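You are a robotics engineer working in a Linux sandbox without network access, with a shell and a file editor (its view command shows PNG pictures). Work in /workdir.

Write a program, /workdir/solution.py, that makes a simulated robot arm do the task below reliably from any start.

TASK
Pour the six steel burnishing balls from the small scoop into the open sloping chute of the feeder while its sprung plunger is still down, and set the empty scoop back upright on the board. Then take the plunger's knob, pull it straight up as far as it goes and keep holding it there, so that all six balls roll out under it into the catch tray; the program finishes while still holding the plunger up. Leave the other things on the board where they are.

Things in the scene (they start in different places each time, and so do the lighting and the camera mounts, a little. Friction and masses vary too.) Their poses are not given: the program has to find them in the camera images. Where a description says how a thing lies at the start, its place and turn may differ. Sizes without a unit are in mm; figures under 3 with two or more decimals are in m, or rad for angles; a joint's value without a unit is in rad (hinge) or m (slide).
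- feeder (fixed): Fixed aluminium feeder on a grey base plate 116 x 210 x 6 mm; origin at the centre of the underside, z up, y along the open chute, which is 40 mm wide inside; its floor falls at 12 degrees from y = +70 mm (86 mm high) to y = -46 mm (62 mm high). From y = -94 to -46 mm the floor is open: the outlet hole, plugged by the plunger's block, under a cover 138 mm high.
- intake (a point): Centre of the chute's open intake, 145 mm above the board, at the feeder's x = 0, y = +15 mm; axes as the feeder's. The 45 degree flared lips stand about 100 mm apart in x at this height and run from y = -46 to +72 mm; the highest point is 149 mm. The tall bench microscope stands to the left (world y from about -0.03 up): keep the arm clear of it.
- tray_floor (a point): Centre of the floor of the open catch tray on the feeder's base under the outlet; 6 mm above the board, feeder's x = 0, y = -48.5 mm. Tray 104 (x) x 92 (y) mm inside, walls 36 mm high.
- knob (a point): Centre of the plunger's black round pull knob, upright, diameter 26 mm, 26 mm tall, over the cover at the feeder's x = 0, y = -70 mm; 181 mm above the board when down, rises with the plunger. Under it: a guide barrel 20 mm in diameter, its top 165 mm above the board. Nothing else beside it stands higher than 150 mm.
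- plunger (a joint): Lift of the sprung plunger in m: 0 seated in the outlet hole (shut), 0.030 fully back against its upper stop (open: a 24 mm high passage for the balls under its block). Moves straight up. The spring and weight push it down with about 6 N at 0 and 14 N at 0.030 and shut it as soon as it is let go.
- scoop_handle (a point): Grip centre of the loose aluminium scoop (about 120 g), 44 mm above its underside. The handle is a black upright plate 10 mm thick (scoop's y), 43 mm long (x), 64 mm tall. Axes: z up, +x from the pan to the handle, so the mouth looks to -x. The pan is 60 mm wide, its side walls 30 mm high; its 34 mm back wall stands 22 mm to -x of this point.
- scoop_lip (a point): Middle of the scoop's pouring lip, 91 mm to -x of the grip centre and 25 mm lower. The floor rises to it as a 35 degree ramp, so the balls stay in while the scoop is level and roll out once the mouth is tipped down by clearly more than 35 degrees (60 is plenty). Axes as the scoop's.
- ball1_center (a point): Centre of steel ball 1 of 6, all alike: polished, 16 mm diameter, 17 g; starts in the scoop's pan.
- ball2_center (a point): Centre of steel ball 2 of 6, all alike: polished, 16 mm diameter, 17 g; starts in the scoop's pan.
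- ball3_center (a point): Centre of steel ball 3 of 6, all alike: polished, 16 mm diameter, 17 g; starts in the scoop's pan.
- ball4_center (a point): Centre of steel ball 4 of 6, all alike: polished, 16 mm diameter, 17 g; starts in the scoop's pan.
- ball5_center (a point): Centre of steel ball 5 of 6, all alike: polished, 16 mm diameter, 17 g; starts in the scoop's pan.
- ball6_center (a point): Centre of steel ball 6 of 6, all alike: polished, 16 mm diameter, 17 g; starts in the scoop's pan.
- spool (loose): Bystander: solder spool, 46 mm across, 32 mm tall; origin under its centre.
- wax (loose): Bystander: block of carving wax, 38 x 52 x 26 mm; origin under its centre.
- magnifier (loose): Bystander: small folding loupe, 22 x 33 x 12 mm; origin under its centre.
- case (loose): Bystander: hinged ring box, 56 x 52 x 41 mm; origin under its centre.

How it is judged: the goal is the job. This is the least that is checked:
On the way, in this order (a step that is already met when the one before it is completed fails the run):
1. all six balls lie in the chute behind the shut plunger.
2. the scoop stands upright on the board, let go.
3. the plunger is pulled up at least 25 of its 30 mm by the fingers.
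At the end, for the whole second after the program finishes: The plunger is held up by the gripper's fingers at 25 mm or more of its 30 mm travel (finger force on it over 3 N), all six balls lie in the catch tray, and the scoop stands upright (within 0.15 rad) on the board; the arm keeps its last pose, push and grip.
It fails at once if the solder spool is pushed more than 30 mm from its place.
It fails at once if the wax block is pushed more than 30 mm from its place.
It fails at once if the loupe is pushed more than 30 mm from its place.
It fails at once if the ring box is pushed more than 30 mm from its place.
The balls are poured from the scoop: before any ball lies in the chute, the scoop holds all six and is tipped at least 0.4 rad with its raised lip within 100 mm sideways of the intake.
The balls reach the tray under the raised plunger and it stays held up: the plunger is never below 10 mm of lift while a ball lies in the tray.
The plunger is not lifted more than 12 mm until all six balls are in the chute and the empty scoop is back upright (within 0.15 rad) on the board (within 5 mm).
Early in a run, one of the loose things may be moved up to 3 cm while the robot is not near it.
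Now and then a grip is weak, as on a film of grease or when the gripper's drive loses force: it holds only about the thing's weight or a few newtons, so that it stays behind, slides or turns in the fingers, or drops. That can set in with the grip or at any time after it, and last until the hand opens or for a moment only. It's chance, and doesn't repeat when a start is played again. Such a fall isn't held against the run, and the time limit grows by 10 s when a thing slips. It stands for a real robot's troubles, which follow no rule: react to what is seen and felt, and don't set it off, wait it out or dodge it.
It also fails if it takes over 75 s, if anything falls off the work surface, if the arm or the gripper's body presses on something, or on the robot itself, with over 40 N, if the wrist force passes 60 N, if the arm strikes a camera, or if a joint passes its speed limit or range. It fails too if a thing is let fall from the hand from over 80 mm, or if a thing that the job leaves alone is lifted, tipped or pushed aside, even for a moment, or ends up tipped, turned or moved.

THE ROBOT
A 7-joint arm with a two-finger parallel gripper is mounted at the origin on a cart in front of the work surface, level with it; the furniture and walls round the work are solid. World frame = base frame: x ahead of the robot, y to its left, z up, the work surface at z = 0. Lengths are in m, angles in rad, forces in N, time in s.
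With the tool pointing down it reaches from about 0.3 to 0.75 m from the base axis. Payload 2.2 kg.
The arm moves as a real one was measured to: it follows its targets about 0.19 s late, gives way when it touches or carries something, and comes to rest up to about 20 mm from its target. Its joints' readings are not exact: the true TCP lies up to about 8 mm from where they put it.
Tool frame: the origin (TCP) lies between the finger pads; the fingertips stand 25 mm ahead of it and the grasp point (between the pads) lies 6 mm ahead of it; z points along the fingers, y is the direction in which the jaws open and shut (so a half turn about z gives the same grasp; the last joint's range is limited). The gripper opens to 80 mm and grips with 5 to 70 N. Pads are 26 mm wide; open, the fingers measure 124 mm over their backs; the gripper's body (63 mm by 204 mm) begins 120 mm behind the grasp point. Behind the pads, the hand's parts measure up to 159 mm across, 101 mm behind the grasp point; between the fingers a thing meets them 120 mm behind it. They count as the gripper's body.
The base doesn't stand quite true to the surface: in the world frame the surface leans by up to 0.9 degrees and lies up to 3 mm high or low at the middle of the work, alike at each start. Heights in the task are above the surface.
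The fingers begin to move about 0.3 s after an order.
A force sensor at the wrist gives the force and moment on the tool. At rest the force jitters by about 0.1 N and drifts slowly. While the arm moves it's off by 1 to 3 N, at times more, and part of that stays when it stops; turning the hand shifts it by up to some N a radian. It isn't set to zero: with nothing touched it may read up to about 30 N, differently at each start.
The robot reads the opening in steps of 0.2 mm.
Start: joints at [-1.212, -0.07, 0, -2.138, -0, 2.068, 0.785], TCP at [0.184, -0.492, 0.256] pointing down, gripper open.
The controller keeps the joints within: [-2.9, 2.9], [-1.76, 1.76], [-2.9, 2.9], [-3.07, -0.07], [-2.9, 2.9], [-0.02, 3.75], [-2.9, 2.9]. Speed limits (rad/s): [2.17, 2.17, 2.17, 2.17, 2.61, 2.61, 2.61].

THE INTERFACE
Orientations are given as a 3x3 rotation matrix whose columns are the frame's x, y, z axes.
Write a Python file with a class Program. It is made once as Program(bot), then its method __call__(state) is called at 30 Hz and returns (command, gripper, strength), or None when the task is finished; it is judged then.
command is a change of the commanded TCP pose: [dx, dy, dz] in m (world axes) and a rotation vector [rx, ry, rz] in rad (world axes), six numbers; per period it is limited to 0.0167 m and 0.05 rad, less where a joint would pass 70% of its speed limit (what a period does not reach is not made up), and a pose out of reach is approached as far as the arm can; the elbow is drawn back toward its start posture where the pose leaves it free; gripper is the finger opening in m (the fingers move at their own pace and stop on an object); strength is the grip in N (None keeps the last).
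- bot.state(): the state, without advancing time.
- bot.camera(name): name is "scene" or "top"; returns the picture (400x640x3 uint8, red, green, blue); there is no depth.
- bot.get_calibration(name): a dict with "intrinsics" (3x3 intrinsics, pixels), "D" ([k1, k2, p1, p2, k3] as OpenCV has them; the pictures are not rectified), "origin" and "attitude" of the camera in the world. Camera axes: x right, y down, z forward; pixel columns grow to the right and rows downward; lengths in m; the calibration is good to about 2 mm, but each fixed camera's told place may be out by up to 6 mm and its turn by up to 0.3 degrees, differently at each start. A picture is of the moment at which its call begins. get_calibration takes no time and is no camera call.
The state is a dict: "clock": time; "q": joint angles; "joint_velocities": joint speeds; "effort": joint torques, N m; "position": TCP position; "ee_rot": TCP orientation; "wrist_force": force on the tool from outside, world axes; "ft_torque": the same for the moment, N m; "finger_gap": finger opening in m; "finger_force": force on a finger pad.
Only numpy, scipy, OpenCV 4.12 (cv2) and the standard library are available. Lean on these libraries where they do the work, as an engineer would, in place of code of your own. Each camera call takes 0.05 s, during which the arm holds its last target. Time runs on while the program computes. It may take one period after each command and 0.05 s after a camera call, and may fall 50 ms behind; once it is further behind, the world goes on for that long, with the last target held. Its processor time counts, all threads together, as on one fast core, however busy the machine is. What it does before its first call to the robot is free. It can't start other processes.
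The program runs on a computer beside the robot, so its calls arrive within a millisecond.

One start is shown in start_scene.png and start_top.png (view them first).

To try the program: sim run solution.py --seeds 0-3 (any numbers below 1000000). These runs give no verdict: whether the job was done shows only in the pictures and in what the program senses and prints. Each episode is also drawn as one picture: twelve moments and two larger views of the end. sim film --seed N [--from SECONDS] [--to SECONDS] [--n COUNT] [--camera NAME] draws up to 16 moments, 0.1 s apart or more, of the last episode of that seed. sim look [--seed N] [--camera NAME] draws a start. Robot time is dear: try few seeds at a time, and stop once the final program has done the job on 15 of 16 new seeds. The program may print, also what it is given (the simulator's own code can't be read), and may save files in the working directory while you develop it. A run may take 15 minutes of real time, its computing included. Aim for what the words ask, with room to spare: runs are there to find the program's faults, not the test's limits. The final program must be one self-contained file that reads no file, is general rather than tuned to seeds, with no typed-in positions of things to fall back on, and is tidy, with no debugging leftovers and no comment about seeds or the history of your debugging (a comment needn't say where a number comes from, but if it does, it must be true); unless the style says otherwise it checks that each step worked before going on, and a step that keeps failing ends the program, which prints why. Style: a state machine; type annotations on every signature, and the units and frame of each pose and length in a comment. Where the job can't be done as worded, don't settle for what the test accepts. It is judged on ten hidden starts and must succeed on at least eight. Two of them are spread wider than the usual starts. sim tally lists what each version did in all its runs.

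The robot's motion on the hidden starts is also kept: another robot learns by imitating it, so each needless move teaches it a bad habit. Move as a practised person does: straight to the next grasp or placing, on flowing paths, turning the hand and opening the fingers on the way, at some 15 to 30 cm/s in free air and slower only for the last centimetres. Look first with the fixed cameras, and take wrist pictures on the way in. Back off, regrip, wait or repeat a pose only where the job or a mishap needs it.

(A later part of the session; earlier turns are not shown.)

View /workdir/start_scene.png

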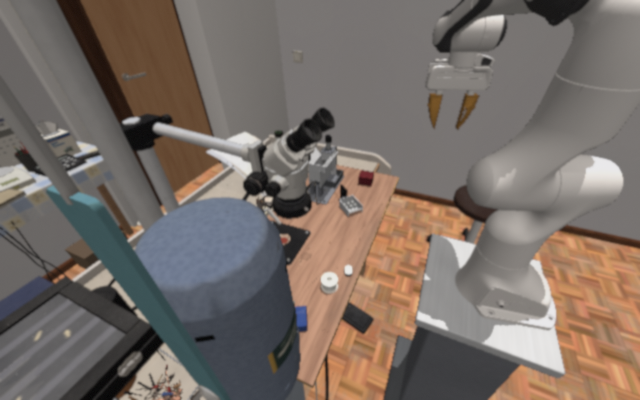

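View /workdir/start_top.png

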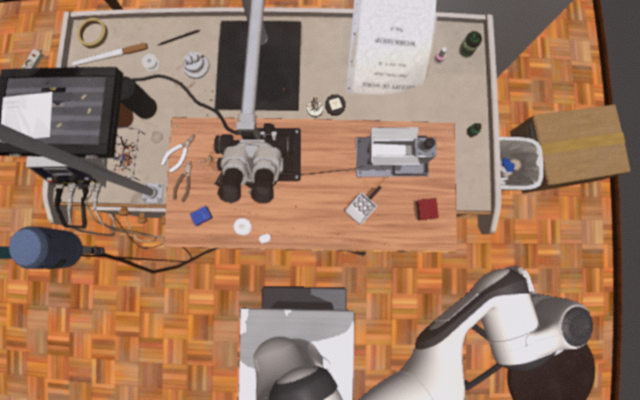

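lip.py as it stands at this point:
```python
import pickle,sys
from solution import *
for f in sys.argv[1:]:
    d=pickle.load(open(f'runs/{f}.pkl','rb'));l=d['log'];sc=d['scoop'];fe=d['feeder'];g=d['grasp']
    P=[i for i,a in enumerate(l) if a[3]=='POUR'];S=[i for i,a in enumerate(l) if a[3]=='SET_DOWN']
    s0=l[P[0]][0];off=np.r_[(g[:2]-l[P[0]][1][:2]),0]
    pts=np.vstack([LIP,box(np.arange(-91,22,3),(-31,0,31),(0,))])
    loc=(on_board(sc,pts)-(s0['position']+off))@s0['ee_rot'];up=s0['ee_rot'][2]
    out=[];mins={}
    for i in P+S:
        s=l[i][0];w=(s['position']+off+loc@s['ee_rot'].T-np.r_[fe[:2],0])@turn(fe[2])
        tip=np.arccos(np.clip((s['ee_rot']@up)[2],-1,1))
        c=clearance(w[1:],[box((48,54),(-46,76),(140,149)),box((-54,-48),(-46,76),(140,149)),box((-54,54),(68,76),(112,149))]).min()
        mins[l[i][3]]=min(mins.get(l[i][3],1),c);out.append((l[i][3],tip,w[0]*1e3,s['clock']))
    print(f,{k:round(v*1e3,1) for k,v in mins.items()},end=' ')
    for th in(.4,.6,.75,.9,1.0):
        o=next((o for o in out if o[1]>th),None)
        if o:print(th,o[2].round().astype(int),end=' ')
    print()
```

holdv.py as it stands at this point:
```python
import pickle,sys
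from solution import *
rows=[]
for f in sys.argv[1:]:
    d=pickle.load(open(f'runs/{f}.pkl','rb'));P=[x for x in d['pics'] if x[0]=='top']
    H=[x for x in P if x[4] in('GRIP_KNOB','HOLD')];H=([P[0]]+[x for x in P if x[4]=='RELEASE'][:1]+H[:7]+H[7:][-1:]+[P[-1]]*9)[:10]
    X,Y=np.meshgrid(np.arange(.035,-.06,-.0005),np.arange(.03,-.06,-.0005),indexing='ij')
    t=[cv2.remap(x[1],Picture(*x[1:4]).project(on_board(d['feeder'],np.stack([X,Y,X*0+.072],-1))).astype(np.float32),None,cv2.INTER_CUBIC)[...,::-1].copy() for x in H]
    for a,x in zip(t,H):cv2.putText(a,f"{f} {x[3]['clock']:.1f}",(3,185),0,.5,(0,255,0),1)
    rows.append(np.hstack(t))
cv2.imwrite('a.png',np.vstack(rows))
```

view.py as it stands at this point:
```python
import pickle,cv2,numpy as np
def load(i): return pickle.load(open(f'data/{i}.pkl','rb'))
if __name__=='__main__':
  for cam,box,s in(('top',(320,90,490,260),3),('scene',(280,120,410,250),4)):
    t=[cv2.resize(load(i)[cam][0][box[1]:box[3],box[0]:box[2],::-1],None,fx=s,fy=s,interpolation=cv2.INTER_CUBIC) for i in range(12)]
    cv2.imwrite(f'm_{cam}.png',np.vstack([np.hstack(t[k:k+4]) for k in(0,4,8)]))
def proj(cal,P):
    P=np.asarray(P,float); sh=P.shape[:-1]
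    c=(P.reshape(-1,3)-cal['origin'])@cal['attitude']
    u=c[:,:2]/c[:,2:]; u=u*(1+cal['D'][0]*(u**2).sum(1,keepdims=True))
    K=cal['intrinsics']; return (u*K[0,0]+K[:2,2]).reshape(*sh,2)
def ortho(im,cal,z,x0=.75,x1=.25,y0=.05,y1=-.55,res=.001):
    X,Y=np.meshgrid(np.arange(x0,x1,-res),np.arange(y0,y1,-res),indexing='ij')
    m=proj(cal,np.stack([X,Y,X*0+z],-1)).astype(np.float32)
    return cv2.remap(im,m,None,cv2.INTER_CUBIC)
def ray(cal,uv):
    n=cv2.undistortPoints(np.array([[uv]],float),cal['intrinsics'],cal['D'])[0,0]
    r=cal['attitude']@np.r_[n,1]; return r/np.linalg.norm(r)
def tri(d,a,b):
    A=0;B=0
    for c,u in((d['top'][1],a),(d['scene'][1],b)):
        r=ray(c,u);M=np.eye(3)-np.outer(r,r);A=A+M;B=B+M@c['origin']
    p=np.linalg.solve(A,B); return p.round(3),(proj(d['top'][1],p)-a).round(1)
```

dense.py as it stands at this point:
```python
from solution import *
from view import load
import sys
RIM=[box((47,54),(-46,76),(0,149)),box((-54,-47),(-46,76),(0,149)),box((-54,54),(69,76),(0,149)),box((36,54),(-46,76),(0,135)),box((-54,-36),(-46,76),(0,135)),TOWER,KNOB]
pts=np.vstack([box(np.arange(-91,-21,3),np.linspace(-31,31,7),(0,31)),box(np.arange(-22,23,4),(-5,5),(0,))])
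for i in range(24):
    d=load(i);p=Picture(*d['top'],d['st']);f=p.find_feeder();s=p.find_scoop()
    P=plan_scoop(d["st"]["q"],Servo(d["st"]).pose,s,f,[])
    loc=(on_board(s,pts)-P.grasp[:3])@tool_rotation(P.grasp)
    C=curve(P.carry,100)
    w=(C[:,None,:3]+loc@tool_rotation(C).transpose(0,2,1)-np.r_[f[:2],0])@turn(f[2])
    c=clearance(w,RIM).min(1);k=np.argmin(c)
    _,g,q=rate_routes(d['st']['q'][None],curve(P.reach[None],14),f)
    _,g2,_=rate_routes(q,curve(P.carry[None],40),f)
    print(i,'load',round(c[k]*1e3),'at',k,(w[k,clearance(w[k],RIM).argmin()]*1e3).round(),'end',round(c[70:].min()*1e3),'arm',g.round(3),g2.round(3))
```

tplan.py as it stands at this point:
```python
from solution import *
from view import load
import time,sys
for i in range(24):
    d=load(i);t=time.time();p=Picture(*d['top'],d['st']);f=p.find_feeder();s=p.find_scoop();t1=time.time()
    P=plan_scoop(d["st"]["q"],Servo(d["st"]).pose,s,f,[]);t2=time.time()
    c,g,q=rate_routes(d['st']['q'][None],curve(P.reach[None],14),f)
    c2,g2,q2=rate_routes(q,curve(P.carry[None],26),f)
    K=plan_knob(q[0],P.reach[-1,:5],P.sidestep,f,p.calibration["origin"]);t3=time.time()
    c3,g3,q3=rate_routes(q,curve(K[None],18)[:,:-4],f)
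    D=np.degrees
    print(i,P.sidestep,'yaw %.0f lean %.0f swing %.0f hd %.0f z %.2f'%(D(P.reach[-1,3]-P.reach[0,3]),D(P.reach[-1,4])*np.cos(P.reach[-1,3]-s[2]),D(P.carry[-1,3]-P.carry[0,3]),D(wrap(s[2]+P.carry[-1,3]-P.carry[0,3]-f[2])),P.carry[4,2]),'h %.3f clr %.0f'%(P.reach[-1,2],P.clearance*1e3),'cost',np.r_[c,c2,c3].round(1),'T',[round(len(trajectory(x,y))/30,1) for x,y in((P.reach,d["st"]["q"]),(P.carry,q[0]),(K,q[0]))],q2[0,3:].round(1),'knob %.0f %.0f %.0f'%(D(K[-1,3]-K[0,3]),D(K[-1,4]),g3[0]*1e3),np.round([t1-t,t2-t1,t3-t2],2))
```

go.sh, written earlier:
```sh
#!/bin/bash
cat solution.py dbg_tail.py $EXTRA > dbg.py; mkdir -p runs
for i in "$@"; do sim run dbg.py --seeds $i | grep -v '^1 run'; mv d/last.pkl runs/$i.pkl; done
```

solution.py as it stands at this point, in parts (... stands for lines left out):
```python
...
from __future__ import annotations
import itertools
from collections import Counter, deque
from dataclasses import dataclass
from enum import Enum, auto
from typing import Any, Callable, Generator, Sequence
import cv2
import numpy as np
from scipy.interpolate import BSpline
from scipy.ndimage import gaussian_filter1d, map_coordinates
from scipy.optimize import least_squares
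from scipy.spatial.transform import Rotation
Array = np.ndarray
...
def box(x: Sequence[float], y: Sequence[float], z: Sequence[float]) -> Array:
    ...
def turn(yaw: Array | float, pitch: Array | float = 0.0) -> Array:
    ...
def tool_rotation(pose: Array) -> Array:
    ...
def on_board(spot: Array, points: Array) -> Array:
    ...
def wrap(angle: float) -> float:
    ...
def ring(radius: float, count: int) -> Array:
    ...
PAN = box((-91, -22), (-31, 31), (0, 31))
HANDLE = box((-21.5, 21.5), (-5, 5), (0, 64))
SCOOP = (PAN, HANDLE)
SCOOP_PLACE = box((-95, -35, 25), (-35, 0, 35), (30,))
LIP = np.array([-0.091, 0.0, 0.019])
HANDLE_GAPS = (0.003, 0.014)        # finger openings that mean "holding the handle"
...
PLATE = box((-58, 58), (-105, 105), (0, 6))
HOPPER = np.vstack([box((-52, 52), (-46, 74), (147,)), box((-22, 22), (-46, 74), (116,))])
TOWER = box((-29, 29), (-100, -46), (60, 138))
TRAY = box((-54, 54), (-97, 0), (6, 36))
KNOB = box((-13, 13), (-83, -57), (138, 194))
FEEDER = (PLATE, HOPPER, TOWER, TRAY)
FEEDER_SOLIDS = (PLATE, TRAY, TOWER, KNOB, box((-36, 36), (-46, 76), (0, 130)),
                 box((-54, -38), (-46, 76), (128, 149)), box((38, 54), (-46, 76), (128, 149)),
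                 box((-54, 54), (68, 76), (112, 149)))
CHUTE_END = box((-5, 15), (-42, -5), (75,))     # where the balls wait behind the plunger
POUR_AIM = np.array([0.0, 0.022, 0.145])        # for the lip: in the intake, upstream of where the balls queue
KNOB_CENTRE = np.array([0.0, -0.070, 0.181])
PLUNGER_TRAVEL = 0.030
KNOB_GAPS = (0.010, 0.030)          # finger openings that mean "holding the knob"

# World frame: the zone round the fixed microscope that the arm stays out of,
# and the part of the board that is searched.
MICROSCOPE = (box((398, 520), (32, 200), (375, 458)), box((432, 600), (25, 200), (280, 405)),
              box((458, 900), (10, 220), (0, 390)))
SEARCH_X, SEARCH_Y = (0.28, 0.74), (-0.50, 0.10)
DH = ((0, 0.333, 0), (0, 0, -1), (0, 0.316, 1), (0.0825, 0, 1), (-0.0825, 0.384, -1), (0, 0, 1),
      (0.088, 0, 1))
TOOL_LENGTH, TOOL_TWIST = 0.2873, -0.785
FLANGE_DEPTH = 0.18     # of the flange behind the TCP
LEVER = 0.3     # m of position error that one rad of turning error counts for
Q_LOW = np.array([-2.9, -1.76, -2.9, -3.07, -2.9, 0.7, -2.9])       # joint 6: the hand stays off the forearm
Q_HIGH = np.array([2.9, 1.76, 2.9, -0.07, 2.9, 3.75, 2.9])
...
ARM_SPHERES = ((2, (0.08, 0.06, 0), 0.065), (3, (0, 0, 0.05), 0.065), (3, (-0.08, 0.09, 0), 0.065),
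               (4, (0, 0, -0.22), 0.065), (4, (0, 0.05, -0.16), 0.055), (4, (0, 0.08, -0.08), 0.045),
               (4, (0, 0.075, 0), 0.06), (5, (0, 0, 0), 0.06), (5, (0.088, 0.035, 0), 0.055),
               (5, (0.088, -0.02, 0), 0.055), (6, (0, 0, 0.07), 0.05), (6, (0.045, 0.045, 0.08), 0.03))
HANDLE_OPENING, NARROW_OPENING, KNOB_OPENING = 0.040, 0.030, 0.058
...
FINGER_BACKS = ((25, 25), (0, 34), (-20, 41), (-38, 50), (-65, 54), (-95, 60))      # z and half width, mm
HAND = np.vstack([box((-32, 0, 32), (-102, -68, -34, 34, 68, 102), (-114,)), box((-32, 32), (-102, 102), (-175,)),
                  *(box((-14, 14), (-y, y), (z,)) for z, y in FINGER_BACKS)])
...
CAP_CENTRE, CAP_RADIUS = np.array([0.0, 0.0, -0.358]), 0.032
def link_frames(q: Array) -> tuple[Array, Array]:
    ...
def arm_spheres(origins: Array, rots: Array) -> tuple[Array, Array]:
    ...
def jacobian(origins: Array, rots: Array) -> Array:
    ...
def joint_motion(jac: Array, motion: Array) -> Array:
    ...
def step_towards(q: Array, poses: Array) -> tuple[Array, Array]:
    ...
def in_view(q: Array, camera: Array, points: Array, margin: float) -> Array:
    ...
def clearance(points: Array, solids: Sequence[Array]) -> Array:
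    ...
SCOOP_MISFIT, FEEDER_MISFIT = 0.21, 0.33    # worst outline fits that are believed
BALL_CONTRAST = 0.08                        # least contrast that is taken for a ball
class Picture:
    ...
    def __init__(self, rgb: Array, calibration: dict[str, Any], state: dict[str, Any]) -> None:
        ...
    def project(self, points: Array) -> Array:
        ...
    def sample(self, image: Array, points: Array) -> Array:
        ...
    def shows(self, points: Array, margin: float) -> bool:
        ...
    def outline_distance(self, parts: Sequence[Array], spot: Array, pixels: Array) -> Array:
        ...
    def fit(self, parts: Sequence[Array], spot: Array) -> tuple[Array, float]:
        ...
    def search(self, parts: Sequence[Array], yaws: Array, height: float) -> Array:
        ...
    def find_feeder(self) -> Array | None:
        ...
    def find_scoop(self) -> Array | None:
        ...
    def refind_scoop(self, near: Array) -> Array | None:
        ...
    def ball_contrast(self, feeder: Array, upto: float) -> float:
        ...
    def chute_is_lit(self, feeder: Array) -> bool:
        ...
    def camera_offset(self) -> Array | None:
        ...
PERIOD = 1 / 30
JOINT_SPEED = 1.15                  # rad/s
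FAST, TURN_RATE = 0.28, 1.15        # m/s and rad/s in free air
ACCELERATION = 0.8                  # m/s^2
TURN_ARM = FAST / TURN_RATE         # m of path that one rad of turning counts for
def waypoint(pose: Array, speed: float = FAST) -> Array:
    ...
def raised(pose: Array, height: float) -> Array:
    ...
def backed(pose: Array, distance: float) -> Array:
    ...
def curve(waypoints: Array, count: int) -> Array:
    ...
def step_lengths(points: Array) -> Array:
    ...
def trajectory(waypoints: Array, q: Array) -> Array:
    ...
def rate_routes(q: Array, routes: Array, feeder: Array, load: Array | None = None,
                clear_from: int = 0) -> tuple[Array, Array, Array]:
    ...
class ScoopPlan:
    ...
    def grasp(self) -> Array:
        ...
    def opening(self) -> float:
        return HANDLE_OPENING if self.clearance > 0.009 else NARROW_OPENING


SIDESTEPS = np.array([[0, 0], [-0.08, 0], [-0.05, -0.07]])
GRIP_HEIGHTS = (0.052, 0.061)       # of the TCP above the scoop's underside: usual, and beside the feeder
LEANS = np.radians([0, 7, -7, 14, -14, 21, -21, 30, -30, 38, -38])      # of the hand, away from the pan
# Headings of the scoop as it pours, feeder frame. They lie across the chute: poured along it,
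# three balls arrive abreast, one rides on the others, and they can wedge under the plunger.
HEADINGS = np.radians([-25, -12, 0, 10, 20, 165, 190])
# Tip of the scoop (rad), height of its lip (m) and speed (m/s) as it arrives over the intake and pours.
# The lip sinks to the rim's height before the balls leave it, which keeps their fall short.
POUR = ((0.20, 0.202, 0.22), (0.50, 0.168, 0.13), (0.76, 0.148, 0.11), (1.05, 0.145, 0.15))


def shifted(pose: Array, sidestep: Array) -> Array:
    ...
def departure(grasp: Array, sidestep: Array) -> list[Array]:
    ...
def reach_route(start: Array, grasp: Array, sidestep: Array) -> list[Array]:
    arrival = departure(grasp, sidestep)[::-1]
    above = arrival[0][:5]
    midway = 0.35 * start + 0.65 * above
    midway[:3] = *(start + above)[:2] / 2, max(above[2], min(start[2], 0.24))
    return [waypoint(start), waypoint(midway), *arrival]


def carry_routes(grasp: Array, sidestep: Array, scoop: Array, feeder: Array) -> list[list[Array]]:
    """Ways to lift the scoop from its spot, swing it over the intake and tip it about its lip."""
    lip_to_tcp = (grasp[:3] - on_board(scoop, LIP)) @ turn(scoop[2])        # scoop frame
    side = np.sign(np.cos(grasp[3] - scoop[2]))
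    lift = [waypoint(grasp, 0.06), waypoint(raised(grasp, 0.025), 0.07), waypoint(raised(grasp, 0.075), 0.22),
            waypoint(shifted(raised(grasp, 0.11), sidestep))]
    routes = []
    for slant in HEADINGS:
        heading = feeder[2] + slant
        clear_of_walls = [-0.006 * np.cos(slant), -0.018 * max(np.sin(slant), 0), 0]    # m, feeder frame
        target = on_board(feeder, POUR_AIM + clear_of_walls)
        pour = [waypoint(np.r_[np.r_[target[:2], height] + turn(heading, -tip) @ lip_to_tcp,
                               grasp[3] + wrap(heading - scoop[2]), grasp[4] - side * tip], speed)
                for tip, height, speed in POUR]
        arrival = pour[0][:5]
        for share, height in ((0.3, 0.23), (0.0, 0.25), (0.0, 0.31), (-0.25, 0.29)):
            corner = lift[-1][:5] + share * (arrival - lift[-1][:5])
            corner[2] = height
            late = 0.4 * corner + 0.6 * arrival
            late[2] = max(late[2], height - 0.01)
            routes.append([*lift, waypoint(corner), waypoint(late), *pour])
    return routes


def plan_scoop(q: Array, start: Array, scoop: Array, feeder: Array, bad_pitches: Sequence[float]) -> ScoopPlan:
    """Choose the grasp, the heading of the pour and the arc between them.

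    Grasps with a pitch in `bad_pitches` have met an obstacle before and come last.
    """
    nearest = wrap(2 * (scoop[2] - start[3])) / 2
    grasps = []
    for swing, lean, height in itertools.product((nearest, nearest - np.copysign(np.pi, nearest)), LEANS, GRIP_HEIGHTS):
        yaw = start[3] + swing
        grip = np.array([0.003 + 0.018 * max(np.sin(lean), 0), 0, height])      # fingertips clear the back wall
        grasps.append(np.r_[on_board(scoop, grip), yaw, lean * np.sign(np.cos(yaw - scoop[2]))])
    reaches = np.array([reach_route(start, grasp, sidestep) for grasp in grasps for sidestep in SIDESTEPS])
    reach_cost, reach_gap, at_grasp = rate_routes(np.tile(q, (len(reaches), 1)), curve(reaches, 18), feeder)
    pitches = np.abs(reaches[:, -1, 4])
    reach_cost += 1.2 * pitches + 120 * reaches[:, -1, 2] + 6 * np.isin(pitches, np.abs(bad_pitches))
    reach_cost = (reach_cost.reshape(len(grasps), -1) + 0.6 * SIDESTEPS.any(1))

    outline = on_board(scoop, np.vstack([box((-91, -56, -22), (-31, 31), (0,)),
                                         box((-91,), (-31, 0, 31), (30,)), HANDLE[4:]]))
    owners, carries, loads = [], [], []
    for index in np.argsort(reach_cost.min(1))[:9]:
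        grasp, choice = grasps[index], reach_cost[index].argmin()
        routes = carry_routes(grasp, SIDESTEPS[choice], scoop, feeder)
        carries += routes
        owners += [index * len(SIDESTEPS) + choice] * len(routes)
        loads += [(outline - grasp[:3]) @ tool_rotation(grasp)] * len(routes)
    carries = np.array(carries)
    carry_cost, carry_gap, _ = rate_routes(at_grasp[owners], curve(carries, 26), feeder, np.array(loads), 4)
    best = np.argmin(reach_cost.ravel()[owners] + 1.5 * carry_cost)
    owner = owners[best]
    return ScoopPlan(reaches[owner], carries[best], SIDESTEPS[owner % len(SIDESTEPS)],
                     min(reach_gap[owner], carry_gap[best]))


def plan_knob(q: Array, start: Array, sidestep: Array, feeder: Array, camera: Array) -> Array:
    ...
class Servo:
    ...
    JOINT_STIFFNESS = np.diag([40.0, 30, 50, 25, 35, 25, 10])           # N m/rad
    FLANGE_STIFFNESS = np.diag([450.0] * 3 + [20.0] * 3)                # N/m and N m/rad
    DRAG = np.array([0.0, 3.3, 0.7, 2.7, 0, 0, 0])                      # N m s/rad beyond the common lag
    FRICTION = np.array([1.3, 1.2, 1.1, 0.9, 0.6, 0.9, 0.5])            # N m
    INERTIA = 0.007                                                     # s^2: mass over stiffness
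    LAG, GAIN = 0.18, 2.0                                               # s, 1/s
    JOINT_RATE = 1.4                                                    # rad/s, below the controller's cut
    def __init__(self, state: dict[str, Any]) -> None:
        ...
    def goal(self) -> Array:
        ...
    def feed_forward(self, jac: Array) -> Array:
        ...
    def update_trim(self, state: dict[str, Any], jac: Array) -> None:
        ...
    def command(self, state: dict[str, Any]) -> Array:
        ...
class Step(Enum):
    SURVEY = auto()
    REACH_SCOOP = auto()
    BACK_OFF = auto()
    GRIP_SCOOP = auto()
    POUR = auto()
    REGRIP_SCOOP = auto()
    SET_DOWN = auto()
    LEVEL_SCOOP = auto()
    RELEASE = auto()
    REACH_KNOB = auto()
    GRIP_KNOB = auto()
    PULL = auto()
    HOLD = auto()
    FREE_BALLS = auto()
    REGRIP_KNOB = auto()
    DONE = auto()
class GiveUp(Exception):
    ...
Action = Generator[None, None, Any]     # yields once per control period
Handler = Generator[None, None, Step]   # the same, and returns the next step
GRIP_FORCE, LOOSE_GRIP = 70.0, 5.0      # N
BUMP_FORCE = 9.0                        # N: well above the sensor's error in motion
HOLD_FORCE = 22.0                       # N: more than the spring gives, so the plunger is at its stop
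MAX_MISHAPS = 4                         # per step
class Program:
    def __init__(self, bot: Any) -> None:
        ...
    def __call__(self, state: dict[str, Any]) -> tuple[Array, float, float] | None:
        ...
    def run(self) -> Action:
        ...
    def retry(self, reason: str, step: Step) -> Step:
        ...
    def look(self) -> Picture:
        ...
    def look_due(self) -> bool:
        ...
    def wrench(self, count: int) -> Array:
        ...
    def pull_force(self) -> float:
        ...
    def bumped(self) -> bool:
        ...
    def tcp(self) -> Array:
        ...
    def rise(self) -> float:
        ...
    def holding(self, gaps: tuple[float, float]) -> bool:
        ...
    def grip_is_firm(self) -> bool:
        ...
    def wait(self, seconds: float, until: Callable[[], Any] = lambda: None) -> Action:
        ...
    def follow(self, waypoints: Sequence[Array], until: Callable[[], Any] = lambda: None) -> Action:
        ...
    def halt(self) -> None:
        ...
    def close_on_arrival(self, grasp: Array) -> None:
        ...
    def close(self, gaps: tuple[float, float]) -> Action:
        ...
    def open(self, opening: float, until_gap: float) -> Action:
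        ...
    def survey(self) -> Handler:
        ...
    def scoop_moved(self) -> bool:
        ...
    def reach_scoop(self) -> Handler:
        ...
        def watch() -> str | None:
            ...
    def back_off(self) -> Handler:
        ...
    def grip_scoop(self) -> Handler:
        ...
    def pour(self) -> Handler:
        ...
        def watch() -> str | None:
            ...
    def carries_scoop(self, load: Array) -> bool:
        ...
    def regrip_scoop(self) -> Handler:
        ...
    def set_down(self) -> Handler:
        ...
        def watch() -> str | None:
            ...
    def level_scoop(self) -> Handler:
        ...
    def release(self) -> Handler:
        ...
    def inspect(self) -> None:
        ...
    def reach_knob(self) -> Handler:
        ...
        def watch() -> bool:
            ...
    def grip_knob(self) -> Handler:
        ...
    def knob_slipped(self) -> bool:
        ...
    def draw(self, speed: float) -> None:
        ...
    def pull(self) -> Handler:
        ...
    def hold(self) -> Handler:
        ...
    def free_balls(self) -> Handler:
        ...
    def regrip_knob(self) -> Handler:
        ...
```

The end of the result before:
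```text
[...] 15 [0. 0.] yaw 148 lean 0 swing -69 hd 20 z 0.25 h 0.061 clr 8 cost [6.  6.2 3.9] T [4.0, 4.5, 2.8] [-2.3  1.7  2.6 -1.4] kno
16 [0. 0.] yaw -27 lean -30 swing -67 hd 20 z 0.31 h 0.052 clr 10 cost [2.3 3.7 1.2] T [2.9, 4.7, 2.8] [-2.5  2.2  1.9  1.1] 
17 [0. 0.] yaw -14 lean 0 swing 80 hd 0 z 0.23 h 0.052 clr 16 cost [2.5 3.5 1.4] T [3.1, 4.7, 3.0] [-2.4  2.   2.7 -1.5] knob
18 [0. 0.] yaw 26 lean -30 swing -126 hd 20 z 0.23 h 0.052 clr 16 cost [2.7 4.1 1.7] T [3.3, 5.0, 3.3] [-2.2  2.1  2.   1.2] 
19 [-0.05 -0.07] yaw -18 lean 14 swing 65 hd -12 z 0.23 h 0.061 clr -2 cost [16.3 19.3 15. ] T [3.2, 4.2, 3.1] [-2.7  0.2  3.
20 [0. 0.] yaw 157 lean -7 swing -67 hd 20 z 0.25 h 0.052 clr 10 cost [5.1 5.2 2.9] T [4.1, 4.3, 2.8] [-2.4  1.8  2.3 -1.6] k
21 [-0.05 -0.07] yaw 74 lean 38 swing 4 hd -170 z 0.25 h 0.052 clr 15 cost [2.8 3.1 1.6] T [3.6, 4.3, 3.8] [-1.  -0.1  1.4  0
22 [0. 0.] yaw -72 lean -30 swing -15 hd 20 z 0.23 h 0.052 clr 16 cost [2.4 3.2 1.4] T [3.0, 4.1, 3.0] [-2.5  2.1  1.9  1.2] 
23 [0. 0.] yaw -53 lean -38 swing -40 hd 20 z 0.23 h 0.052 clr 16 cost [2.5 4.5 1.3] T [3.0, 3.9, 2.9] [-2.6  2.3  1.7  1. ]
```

```bash
cd /workdir && ./go.sh 7 16 27 && sim tally | tail -3 && python3 lip.py 7 16 27 && python3 holdv.py 7 16 27
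```

View /workdir/a.png

```text
seed 7: ran (22.93 s, 0.4 s of it while the program computed)
  peaks (forces smoothed over 0.04 s; joint_speed as a share of its limit): {'wrist_N': 22.95, 'joint_speed': 0.51}
  printed:
    3.73 GRIP_SCOOP gap 40.0 off [-1.7 -1.5] err [ 1.5  0.  -1.8]
       POUR err [ 0.5 -0.7 -2.2] gap 7.9
    WEIGH [2.46 0.09] [2.6 0.1] [ 1.4  -0.04]
    TOUCH touch -0.0003 -3.1
    12.37 RELEASE gap 7.9 off [-1.7 -1.5] err [0. 0. 0.]
    SEEN [True, True] [True]
    16.52 GRIP_KNOB gap 56.9 off [-1.4 -2.8] err [ 1.5 -0.8 -2.3]
       PULL err [-5.4 -0.5 -3.7] gap 22.2
    HOLD 0.0308 [  0.3  -0.2 -21.2] 0.12
    18.8 s, HOLD: a ball seems to be stuck at the plunger.
       PULL err [ -5.6   1.3 -10.5] gap 22.2
    HOLD 0.0309 [  0.5  -0.1 -22.6] 0.01
    Done: the plunger is held at its upper stop.
    21.58 DONE gap 22.2 off [-1.4 -2.8] err [ -4.7   0.2 -43.6]
seed 7 drawn, picture: /workdir/pics/film_60_7.png
seed 16: ran (20.95 s, 0.38 s of it while the program computed)
  peaks (forces smoothed over 0.04 s; joint_speed as a share of its limit): {'wrist_N': 21.77, 'joint_speed': 0.47}
  printed:
    3.45 GRIP_SCOOP gap 40.0 off [-6.1 -4.7] err [-0.9 -0.4 -0.3]
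       POUR err [-0.5  0.2 -0.2] gap 7.7
    WEIGH [ 2.89 -0.3 ] [ 2.6  -0.25] [ 1.4  -0.23]
    TOUCH touch 0.0001 -1.6
    13.95 RELEASE gap 7.7 off [-6.1 -4.7] err [0. 0. 0.]
    SEEN [True, True, True] []
    17.22 GRIP_KNOB gap 56.9 off [-6.1 -4.7] err [-2.   0.4  1.7]
       PULL err [-0.4 -0.2 -0.8] gap 22.4
    HOLD 0.031 [  2.3  -0.6 -21.7] -0.03
    Done: the plunger is held at its upper stop.
    19.60 DONE gap 22.2 off [-6.1 -4.7] err [ -3.8   1.9 -46.2]
seed 16 drawn, picture: /workdir/pics/film_61_16.png
seed 27: ran (24.09 s, 0.34 s of it while the program computed)
  peaks (forces smoothed over 0.04 s; joint_speed as a share of its limit): {'wrist_N': 23.73, 'joint_speed': 0.47}
  printed:
    3.92 GRIP_SCOOP gap 40.0 off [ 2.  -2.5] err [-2.4  1.   1.6]
       POUR err [-1.4  0.9  1.1] gap 7.7
    WEIGH [ 2.45 -0.35] [ 2.6  -0.33] [ 1.4  -0.27]
    TOUCH touch -0.0 -3.1
    15.39 RELEASE gap 7.7 off [ 2.  -2.5] err [0. 0. 0.]
    SEEN [True] [True]
    20.19 GRIP_KNOB gap 56.9 off [ 3.1 -2.1] err [ 2.3  0.  -2.2]
       PULL err [-1.6  1.3 -5.1] gap 22.4
    HOLD 0.0314 [  0.6   0.1 -22.5] 0.01
    Done: the plunger is held at its upper stop.
    22.74 DONE gap 22.2 off [ 3.1 -2.1] err [ -4.2   1.7 -44.6]
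seed 27 drawn, picture: /workdir/pics/film_62_27.png
version 15, dbg.py: 1 runs, on seeds 0; peak wrist force 22 N, highest fall 83 mm, largest shift of a thing to be left alone 0 mm
version 16, dbg.py: 3 runs, on seeds 7,16,27; peak wrist force 24 N, highest fall 50 mm, largest shift of a thing to be left alone 0 mm
The program as it stands hasn't run.
7 {'POUR': np.float64(12.4), 'SET_DOWN': np.float64(11.0)} 0.4 [  3  17 178] 0.6 [ -1  14 162] 0.75 [ -8  17 152] 0.9 [-12  17 146] 1.0 [-12  16 143] 
16 {'POUR': np.float64(11.8), 'SET_DOWN': np.float64(13.5)} 0.4 [-13  16 177] 0.6 [ -8  13 157] 0.75 [ -5  13 150] 0.9 [ -2  14 145] 1.0 [ -2  12 141] 
27 {'POUR': np.float64(11.5), 'SET_DOWN': np.float64(13.4)} 0.4 [-13  19 173] 0.6 [-12  13 156] 0.75 [ -6  13 147] 0.9 [ -5  13 145] 1.0 [ -4  13 142]
```

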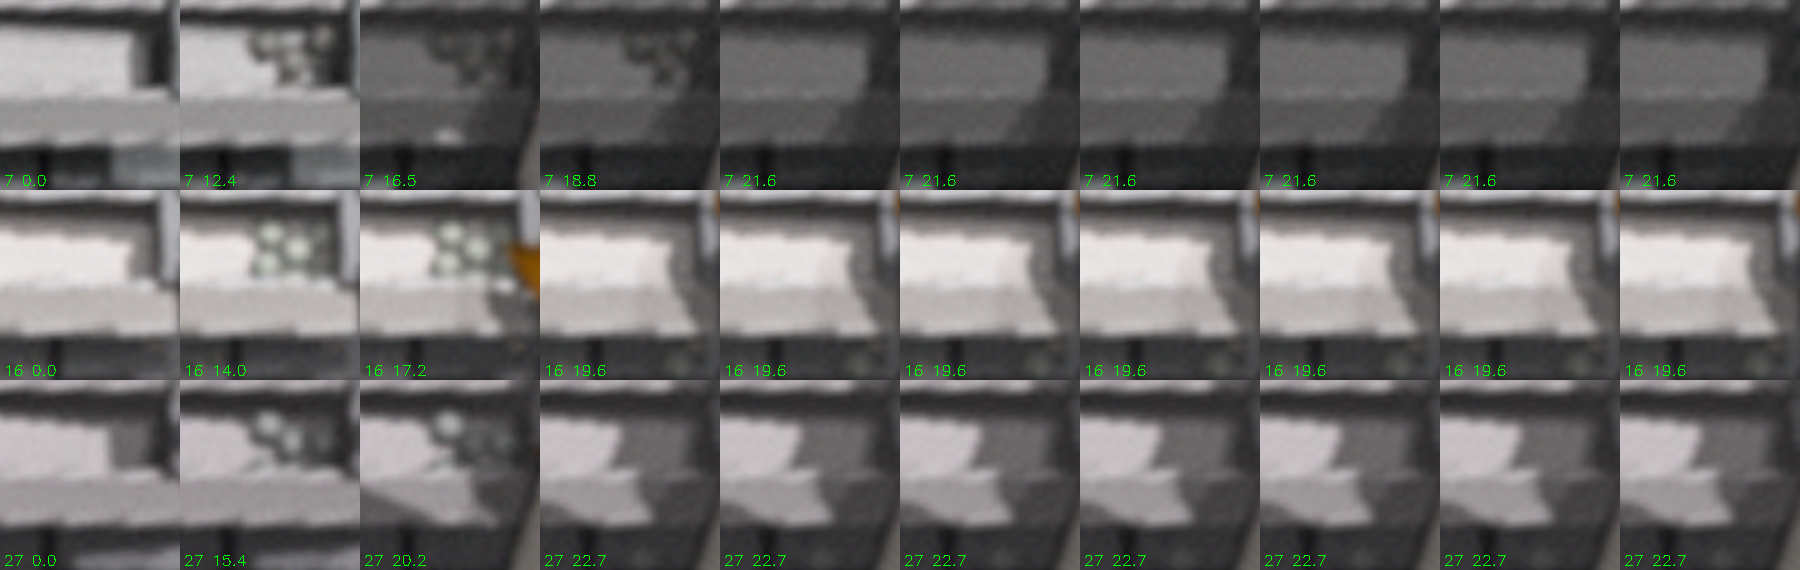

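```bash
cd /workdir && cat > hd.py <<'E'
import solution as S
from solution import *
from view import load
for i in range(24):
    d=load(i);p=Picture(*d['top'],d['st']);f=p.find_feeder();s=p.find_scoop();o=[]
    for h in(-25,-12,0,10,20,170,195):
        S.HEADINGS=np.radians([h])
        P=plan_scoop(d["st"]["q"],Servo(d["st"]).pose,s,f,[])
        c,g,q=rate_routes(d['st']['q'][None],curve(P.reach[None],14),f)
        c2,g2,q2=rate_routes(q,curve(P.carry[None],26),f)
        o.append('%5.1f/%3.0f/%4.1f'%(c[0]+1.5*c2[0],g2[0]*1e3,(len(trajectory(P.reach,d['st']['q']))+len(trajectory(P.carry,q[0])))/30))
    print('%2d'%i,f.round(2),*o)
E
python3 hd.py
```

```text
 0 [ 0.6  -0.31 -0.2 ]  78.6/ 24/ 8.1  12.9/ 19/ 7.1  11.2/ 19/ 7.1   8.4/ 36/ 9.1   7.4/ 19/ 7.4 175.7/ 19/12.5 104.9/ 14/15.1
 1 [ 0.57 -0.22  0.18]  27.4/ 31/ 8.7   8.3/ 31/ 8.1   8.0/ 31/ 7.6   7.8/ 35/ 7.3   7.6/ 39/ 7.1  70.1/-32/ 9.2  30.0/-13/ 7.3
 2 [ 0.6  -0.26 -0.17] 100.8/ -2/ 8.8  88.0/ 24/ 8.8  10.3/ 16/ 7.5   7.2/ 16/ 7.3   7.2/ 18/ 7.2 738.1/-56/23.7 266.0/-68/20.3
 3 [ 0.6  -0.3   0.03]  62.8/ 33/10.6  10.4/ 50/ 9.3   9.1/ 47/ 8.5   8.8/ 42/ 8.1   8.6/ 45/ 7.8  56.7/ 45/ 9.1  33.8/ 24/ 7.2
 4 [ 0.6  -0.32 -0.17]  11.6/ 27/ 7.4   7.2/ 27/ 6.9  10.1/ 21/ 7.1   7.8/ 21/ 7.2   8.0/ 21/ 7.4 149.1/ 27/10.0  89.5/ 36/ 7.5
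 5 [ 0.53 -0.21  0.17]  11.7/ 18/ 7.3   8.8/ 14/ 8.2   9.1/ 14/ 8.0   9.3/ 14/ 7.9   9.6/ 14/ 8.1  52.5/ 16/ 7.3  95.8/ 16/ 6.7
 6 [ 0.61 -0.26 -0.05]  10.3/ 24/ 7.7   8.1/ 27/ 7.2  10.4/ 30/ 7.4   8.4/ 30/ 7.6   8.3/ 27/ 7.7 128.9/-33/ 8.2  69.9/  0/10.8
 7 [ 0.59 -0.31 -0.11]  25.2/ 18/ 8.0  12.4/ 18/ 8.4   7.2/ 43/ 7.7   7.2/ 32/ 7.4   7.2/ 32/ 7.0 185.1/ 32/13.9  63.0/ 18/11.7
 8 [ 0.58 -0.2   0.11]  15.1/ 18/ 7.6  10.4/ 27/ 7.7   8.3/ 34/ 8.2   8.6/ 40/ 8.1   8.8/ 43/ 8.1  76.5/-15/ 7.2  82.3/-58/ 8.2
 9 [ 0.62 -0.23  0.1 ]  88.7/ 30/10.2  12.4/ 50/ 9.8   9.4/ 47/ 8.9   9.2/ 42/ 8.5   9.5/ 45/ 8.5  93.1/-18/11.4  85.1/-52/ 8.5
10 [ 0.59 -0.19 -0.14]  20.8/ 11/ 9.0  29.1/ 22/ 8.7  13.3/ 43/ 8.1   7.7/ 38/ 7.7   8.2/ 40/ 8.1  58.2/ 22/11.1  97.2/-44/10.7
11 [ 0.6  -0.26 -0.19]   7.8/ 33/ 7.2   8.4/ 39/ 7.2   8.6/ 47/ 7.5   8.4/ 48/ 7.5   8.0/ 52/ 7.8 148.9/-51/ 8.4 117.4/ 35/ 7.1
12 [ 0.55 -0.14 -0.13]  40.2/-29/ 7.7  38.0/-23/ 7.9  31.0/-12/ 8.0  13.6/ 20/ 9.0  10.4/ 25/ 8.4 156.7/-75/ 8.8  60.5/ 14/ 8.4
13 [ 0.62 -0.26 -0.1 ] 138.8/ -2/ 9.3  60.4/ 35/ 8.9  10.2/ 32/ 7.8   9.3/ 32/ 7.5   9.2/ 31/ 7.3 468.1/-148/30.8 320.6/-77/21.8
14 [ 0.6  -0.29  0.08]  11.0/ 43/ 8.9   9.7/ 28/ 9.1   9.8/ 47/ 9.0   9.6/ 47/ 8.6   9.3/ 45/ 8.4 117.8/-12/ 8.6  37.8/ 14/ 7.6
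15 [ 0.61 -0.27 -0.19]  81.9/  8/10.0  21.6/  8/ 8.7  21.0/  8/10.1  15.5/  8/ 9.0  15.3/  8/ 8.4 192.1/-42/12.5  94.8/  6/12.7
16 [ 0.59 -0.18 -0.06]  92.1/ 11/10.1  34.9/  5/ 9.0  11.1/ 30/ 8.3   8.0/ 32/ 7.9   7.8/ 32/ 7.6  79.3/  1/12.2  68.3/ -8/10.0
17 [ 0.55 -0.3  -0.06]   7.7/ 14/ 6.9   8.9/ 22/ 8.5   7.6/ 23/ 7.7   7.9/ 23/ 7.6   8.1/ 23/ 7.6  47.8/ 13/11.4  37.5/ 13/ 9.5
18 [ 0.61 -0.31 -0.17] 157.4/-52/10.6  53.5/ 42/ 9.7  10.1/ 34/ 8.9   9.1/ 42/ 8.7   8.9/ 40/ 8.3 296.9/-22/15.2 199.9/-27/19.8
19 [ 0.55 -0.2  -0.17]  46.1/  1/ 8.9  45.3/  1/ 7.4  46.7/  1/ 8.3  42.3/  1/ 8.3  42.5/  1/ 8.1  64.1/  1/ 9.8  50.7/  1/ 9.1
20 [ 0.59 -0.22  0.01] 118.5/ 11/11.0  19.9/ 12/10.4  13.2/ 10/ 9.3  13.0/ 10/ 8.8  12.8/ 10/ 8.4  86.7/  1/12.9  97.3/-42/11.6
21 [ 0.59 -0.32 -0.03]  16.6/ 21/ 8.5  35.9/ 21/ 8.8  37.7/ 37/12.3  84.0/ 20/ 9.5  60.0/ 20/ 9.1   8.5/ 63/ 8.1   7.4/ 53/ 7.9
22 [ 0.6  -0.15  0.06] 120.8/ -9/ 8.7  42.4/ 18/ 7.9   8.5/ 38/ 7.5   7.4/ 38/ 7.1   7.3/ 40/ 7.1  82.9/-16/13.9 116.6/-53/12.4
23 [ 0.58 -0.13 -0.05] 128.7/-35/10.7 132.4/-12/ 9.3  21.5/  9/ 8.3  10.6/ 23/ 7.2   9.2/ 28/ 6.9 122.6/-25/14.5 232.9/-121/12.6
```

```bash
cd /workdir && python3 - <<'E'
import pickle,numpy as np
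l=pickle.load(open('runs/7.pkl','rb'))['log']
z0=[a for a in l if a[3]=='PULL'][0][0]['position'][2]
print([round((a[0]['position'][2]-z0)*1e3) for a in l if a[0]['clock']>18.6][::2])
s=open('solution.py').read()
def rep(a,b):
    global s
    assert s.count(a)==1,a
    s=s.replace(a,b)
rep("POUR_AIM = np.array([0.0, 0.022, 0.145])","POUR_AIM = np.array([0.0, 0.028, 0.145])")
rep("-0.018 * max(np.sin(slant), 0)","-0.03 * max(np.sin(slant), 0)")
rep("""# Headings of the scoop as it pours, feeder frame. They lie across the chute: poured along it,
# three balls arrive abreast, one rides on the others, and they can wedge under the plunger.
HEADINGS = np.radians([-25, -12, 0, 10, 20, 165, 190])""","""# Headings of the scoop as it pours, rad, feeder frame. They lie across the chute, because a ball
# that is thrown down the chute on to the others can wedge under the plunger.
HEADINGS = np.radians([-22, -10, 0, 6, 12, 20, 170, 190])""")
rep("""def carry_routes(grasp: Array, sidestep: Array, scoop: Array, feeder: Array) -> list[list[Array]]:""",
"""def carry_routes(grasp: Array, sidestep: Array, scoop: Array, feeder: Array) -> list[list[Array]]:""")
rep("""    best = np.argmin(reach_cost.ravel()[owners] + 1.5 * carry_cost)
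""","""    slants = scoop[2] + carries[:, -1, 3] - carries[:, 0, 3] - feeder[2]
    best = np.argmin(reach_cost.ravel()[owners] + 1.5 * carry_cost + 8 * np.maximum(np.sin(slants), 0))
""")
open('solution.py','w').write(s)
E
python3 dense.py; python3 tplan.py | cut -c1-200
```

```text
[31, 31, 31, 31, 31, 31, 31, 31, 31, 31, 31, 30, 30, 29, 28, 27, 25, 23, 21, 19, 19, 19, 19, 20, 22, 26, 29, 31, 31, 31, 31, 31, 31, 31, 31, 31, 31, 31, 31, 31, 31, 31, 31, 31]
0 load 12 at 93 [ 12.  57. 152.] end 12 arm [0.019] [0.019]
1 load 10 at 96 [ 18.  59. 146.] end 10 arm [0.028] [0.031]
2 load 10 at 93 [ 18.  59. 150.] end 10 arm [0.016] [0.016]
3 load 10 at 96 [ 12.  59. 139.] end 10 arm [0.056] [0.051]
4 load 9 at 99 [-11.  60. 151.] end 9 arm [0.024] [0.024]
5 load 9 at 99 [-11.  60. 151.] end 9 arm [0.018] [0.018]
6 load 9 at 99 [-11.  60. 151.] end 9 arm [0.027] [0.027]
7 load 10 at 96 [ 11.  59. 137.] end 10 arm [0.059] [0.041]
8 load 10 at 96 [  9.  59. 134.] end 10 arm [0.061] [0.034]
9 load 10 at 96 [ 11.  59. 137.] end 10 arm [0.047] [0.051]
10 load 11 at 93 [ 15.  58. 150.] end 11 arm [0.06] [0.04]
11 load 9 at 99 [ -4.  61. 151.] end 9 arm [0.054] [0.037]
12 load 12 at 93 [ 12.  57. 152.] end 12 arm [0.025] [0.023]
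13 load 10 at 93 [ 18.  59. 150.] end 10 arm [0.032] [0.032]
14 load 10 at 96 [  9.  59. 134.] end 10 arm [0.052] [0.051]
15 load 11 at 93 [ 15.  58. 150.] end 11 arm [0.008] [0.008]
16 load 10 at 93 [ 18.  59. 150.] end 10 arm [0.03] [0.03]
17 load 10 at 88 [ 10.  59. 144.] end 10 arm [0.023] [0.023]
18 load 10 at 93 [ 18.  59. 150.] end 10 arm [0.034] [0.034]
19 load 9 at 99 [-11.  60. 151.] end 9 arm [0.001] [-0.005]
20 load 10 at 87 [ 14.  59. 149.] end 10 arm [0.01] [0.01]
21 load 9 at 99 [ 11.  60. 151.] end 9 arm [0.068] [0.061]
22 load 10 at 93 [ 18.  59. 150.] end 10 arm [0.084] [0.038]
23 load 12 at 93 [ 12.  57. 152.] end 12 arm [0.039] [0.027]
0 [0. 0.] yaw 26 lean 0 swing 52 hd 20 z 0.25 h 0.052 clr 16 cost [2.5 3.3 1.4] T [3.1, 4.4, 3.1] [-2.2  1.5  2.9 -1.4] knob -46 17 19 [0.12 0.26 0.07]
1 [0. 0.] yaw 8 lean -30 swing -108 hd 0 z 0.23 h 0.052 clr 16 cost [2.2 3.9 1.4] T [2.7, 4.8, 2.9] [-2.6  2.3  1.9  1.1] knob -44 26 28 [0.11 0.23 0.07]
2 [0. 0.] yaw -72 lean -38 swing -42 hd 6 z 0.23 h 0.052 clr 15 cost [2.6 3.1 1.4] T [3.2, 4.2, 3.0] [-2.5  2.6  1.8  0.9] knob 7 26 16 [0.11 0.23 0.06]
3 [0. 0.] yaw 45 lean -30 swing -154 hd 0 z 0.23 h 0.052 clr 16 cost [2.2 4.6 1.9] T [2.8, 5.6, 3.6] [-2.4  2.3  2.   1.1] knob 84 -17 45 [0.11 0.22 0.06]
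4 [0. 0.] yaw -34 lean 7 swing 83 hd -10 z 0.23 h 0.052 clr 16 cost [2.1 3.7 1.3] T [2.6, 4.3, 2.8] [-2.4 -0.1  3.5  0.6] knob -32 17 24 [0.11 0.22 0.07]
5 [0. 0.] yaw -31 lean 30 swing 101 hd -10 z 0.25 h 0.052 clr 16 cost [2.2 4.  1.3] T [2.7, 4.8, 2.8] [-2.5  0.7  2.7 -0.1] knob -19 26 18 [0.1  0.22 0.07]
6 [0. 0.] yaw -22 lean 7 swing 79 hd -10 z 0.23 h 0.052 clr 16 cost [2.5 3.7 1.4] T [3.0, 4.2, 3.0] [-2.5  0.   3.5  0.5] knob -44 26 27 [0.11 0.22 0.06]
7 [0. 0.] yaw 82 lean -14 swing -19 hd 0 z 0.23 h 0.052 clr 16 cost [2.5 3.1 1.5] T [3.1, 4.6, 3.2] [-2.3  2.4  2.5 -2. ] knob 47 -17 44 [0.11 0.22 0.06]
8 [0. 0.] yaw -49 lean 0 swing 125 hd 0 z 0.23 h 0.052 clr 16 cost [2.1 4.2 1.3] T [2.8, 5.3, 2.8] [-2.5  2.   2.6 -1.5] knob -1 26 44 [0.11 0.22 0.06]
9 [0. 0.] yaw 49 lean -30 swing -153 hd 0 z 0.23 h 0.052 clr 16 cost [2.6 4.6 1.8] T [3.2, 5.7, 3.4] [-2.4  2.4  2.   1. ] knob -84 26 41 [0.11 0.22 0.06]
10 [0. 0.] yaw -63 lean -38 swing -43 hd 12 z 0.31 h 0.052 clr 16 cost [2.3 3.6 1.4] T [2.8, 4.8, 3.0] [-2.6  2.5  1.8  0.9] knob 13 26 44 [0.11 0.22 0.06]
11 [0. 0.] yaw -30 lean 21 swing 66 hd -22 z 0.25 h 0.052 clr 16 cost [2.1 3.9 1.4] T [2.6, 4.5, 2.9] [-2.3 -0.8  3.   1.7] knob -36 26 44 [0.11 0.22 0.06]
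12 [0. 0.] yaw 50 lean -30 swing 32 hd 20 z 0.31 h 0.052 clr 16 cost [2.2 5.7 1.8] T [3.1, 5.3, 4.3] [-2.7  2.4  1.9 -2.1] knob -71 26 25 [0.11 0.22 0.06]
13 [0. 0.] yaw -61 lean -38 swing -50 hd 6 z 0.23 h 0.052 clr 16 cost [3.4 3.9 2.3] T [3.3, 4.3, 3.2] [-2.4  2.5  1.8  0.9] knob -5 26 32 [0.1  0.22 0.06]
14 [0. 0.] yaw 52 lean -30 swing -158 hd 0 z 0.25 h 0.052 clr 16 cost [2.4 4.9 1.9] T [3.1, 5.9, 3.6] [-2.4  2.3  2.   1.1] knob 78 -17 45 [0.11 0.22 0.06]
15 [0. 0.] yaw 148 lean 0 swing -77 hd 12 z 0.25 h 0.061 clr 8 cost [6.  6.3 3.9] T [4.0, 4.9, 2.8] [-2.3  2.   2.7 -1.5] knob -18 -26 8 [0.11 0.22 0.06]
16 [0. 0.] yaw -27 lean -38 swing -81 hd 6 z 0.31 h 0.052 clr 12 cost [2.3 3.9 1.3] T [2.9, 5.2, 2.9] [-2.6  2.6  1.7  0.9] knob -24 26 30 [0.11 0.22 0.06]
17 [0. 0.] yaw -14 lean 0 swing 80 hd 0 z 0.23 h 0.052 clr 16 cost [2.5 3.5 1.4] T [3.1, 4.7, 3.0] [-2.4  2.   2.7 -1.5] knob -37 17 23 [0.12 0.22 0.06]
18 [0. 0.] yaw 26 lean -38 swing -140 hd 6 z 0.23 h 0.052 clr 16 cost [2.7 4.4 1.7] T [3.3, 5.5, 3.3] [-2.4  2.5  1.8  0.9] knob -76 26 34 [0.11 0.22 0.06]
19 [-0.05 -0.07] yaw -18 lean 14 swing 67 hd -10 z 0.23 h 0.061 clr -3 cost [16.3 21.5 15. ] T [3.2, 4.2, 3.1] [-2.7  0.3  3.3  0.6] knob -33 26 1 [0.11 0.22 0.06]
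20 [0. 0.] yaw 157 lean -7 swing -87 hd 0 z 0.25 h 0.052 clr 10 cost [5.1 5.5 2.9] T [4.1, 5.2, 2.8] [-2.4  2.4  2.6 -1.8] knob -28 -26 10 [0.11 0.22 0.06]
21 [-0.05 -0.07] yaw 74 lean 38 swing 4 hd -170 z 0.25 h 0.052 clr 15 cost [2.8 3.1 1.6] T [3.6, 4.3, 3.8] [-1.1 -0.1  1.4  0.2] knob 41 -26 42 [0.1  0.22 0.06]
22 [0. 0.] yaw -72 lean -38 swing -29 hd 6 z 0.23 h 0.052 clr 16 cost [2.4 3.7 1.5] T [3.0, 4.2, 3.1] [-2.6  2.5  1.7  0.9] knob 21 26 44 [0.11 0.22 0.06]
23 [0. 0.] yaw -53 lean -38 swing -40 hd 20 z 0.23 h 0.052 clr 16 cost [2.5 4.8 1.3] T [3.0, 3.9, 2.9] [-2.6  2.3  1.7  1. ] knob 18 26 39 [0.11 0.22 0.06]
```

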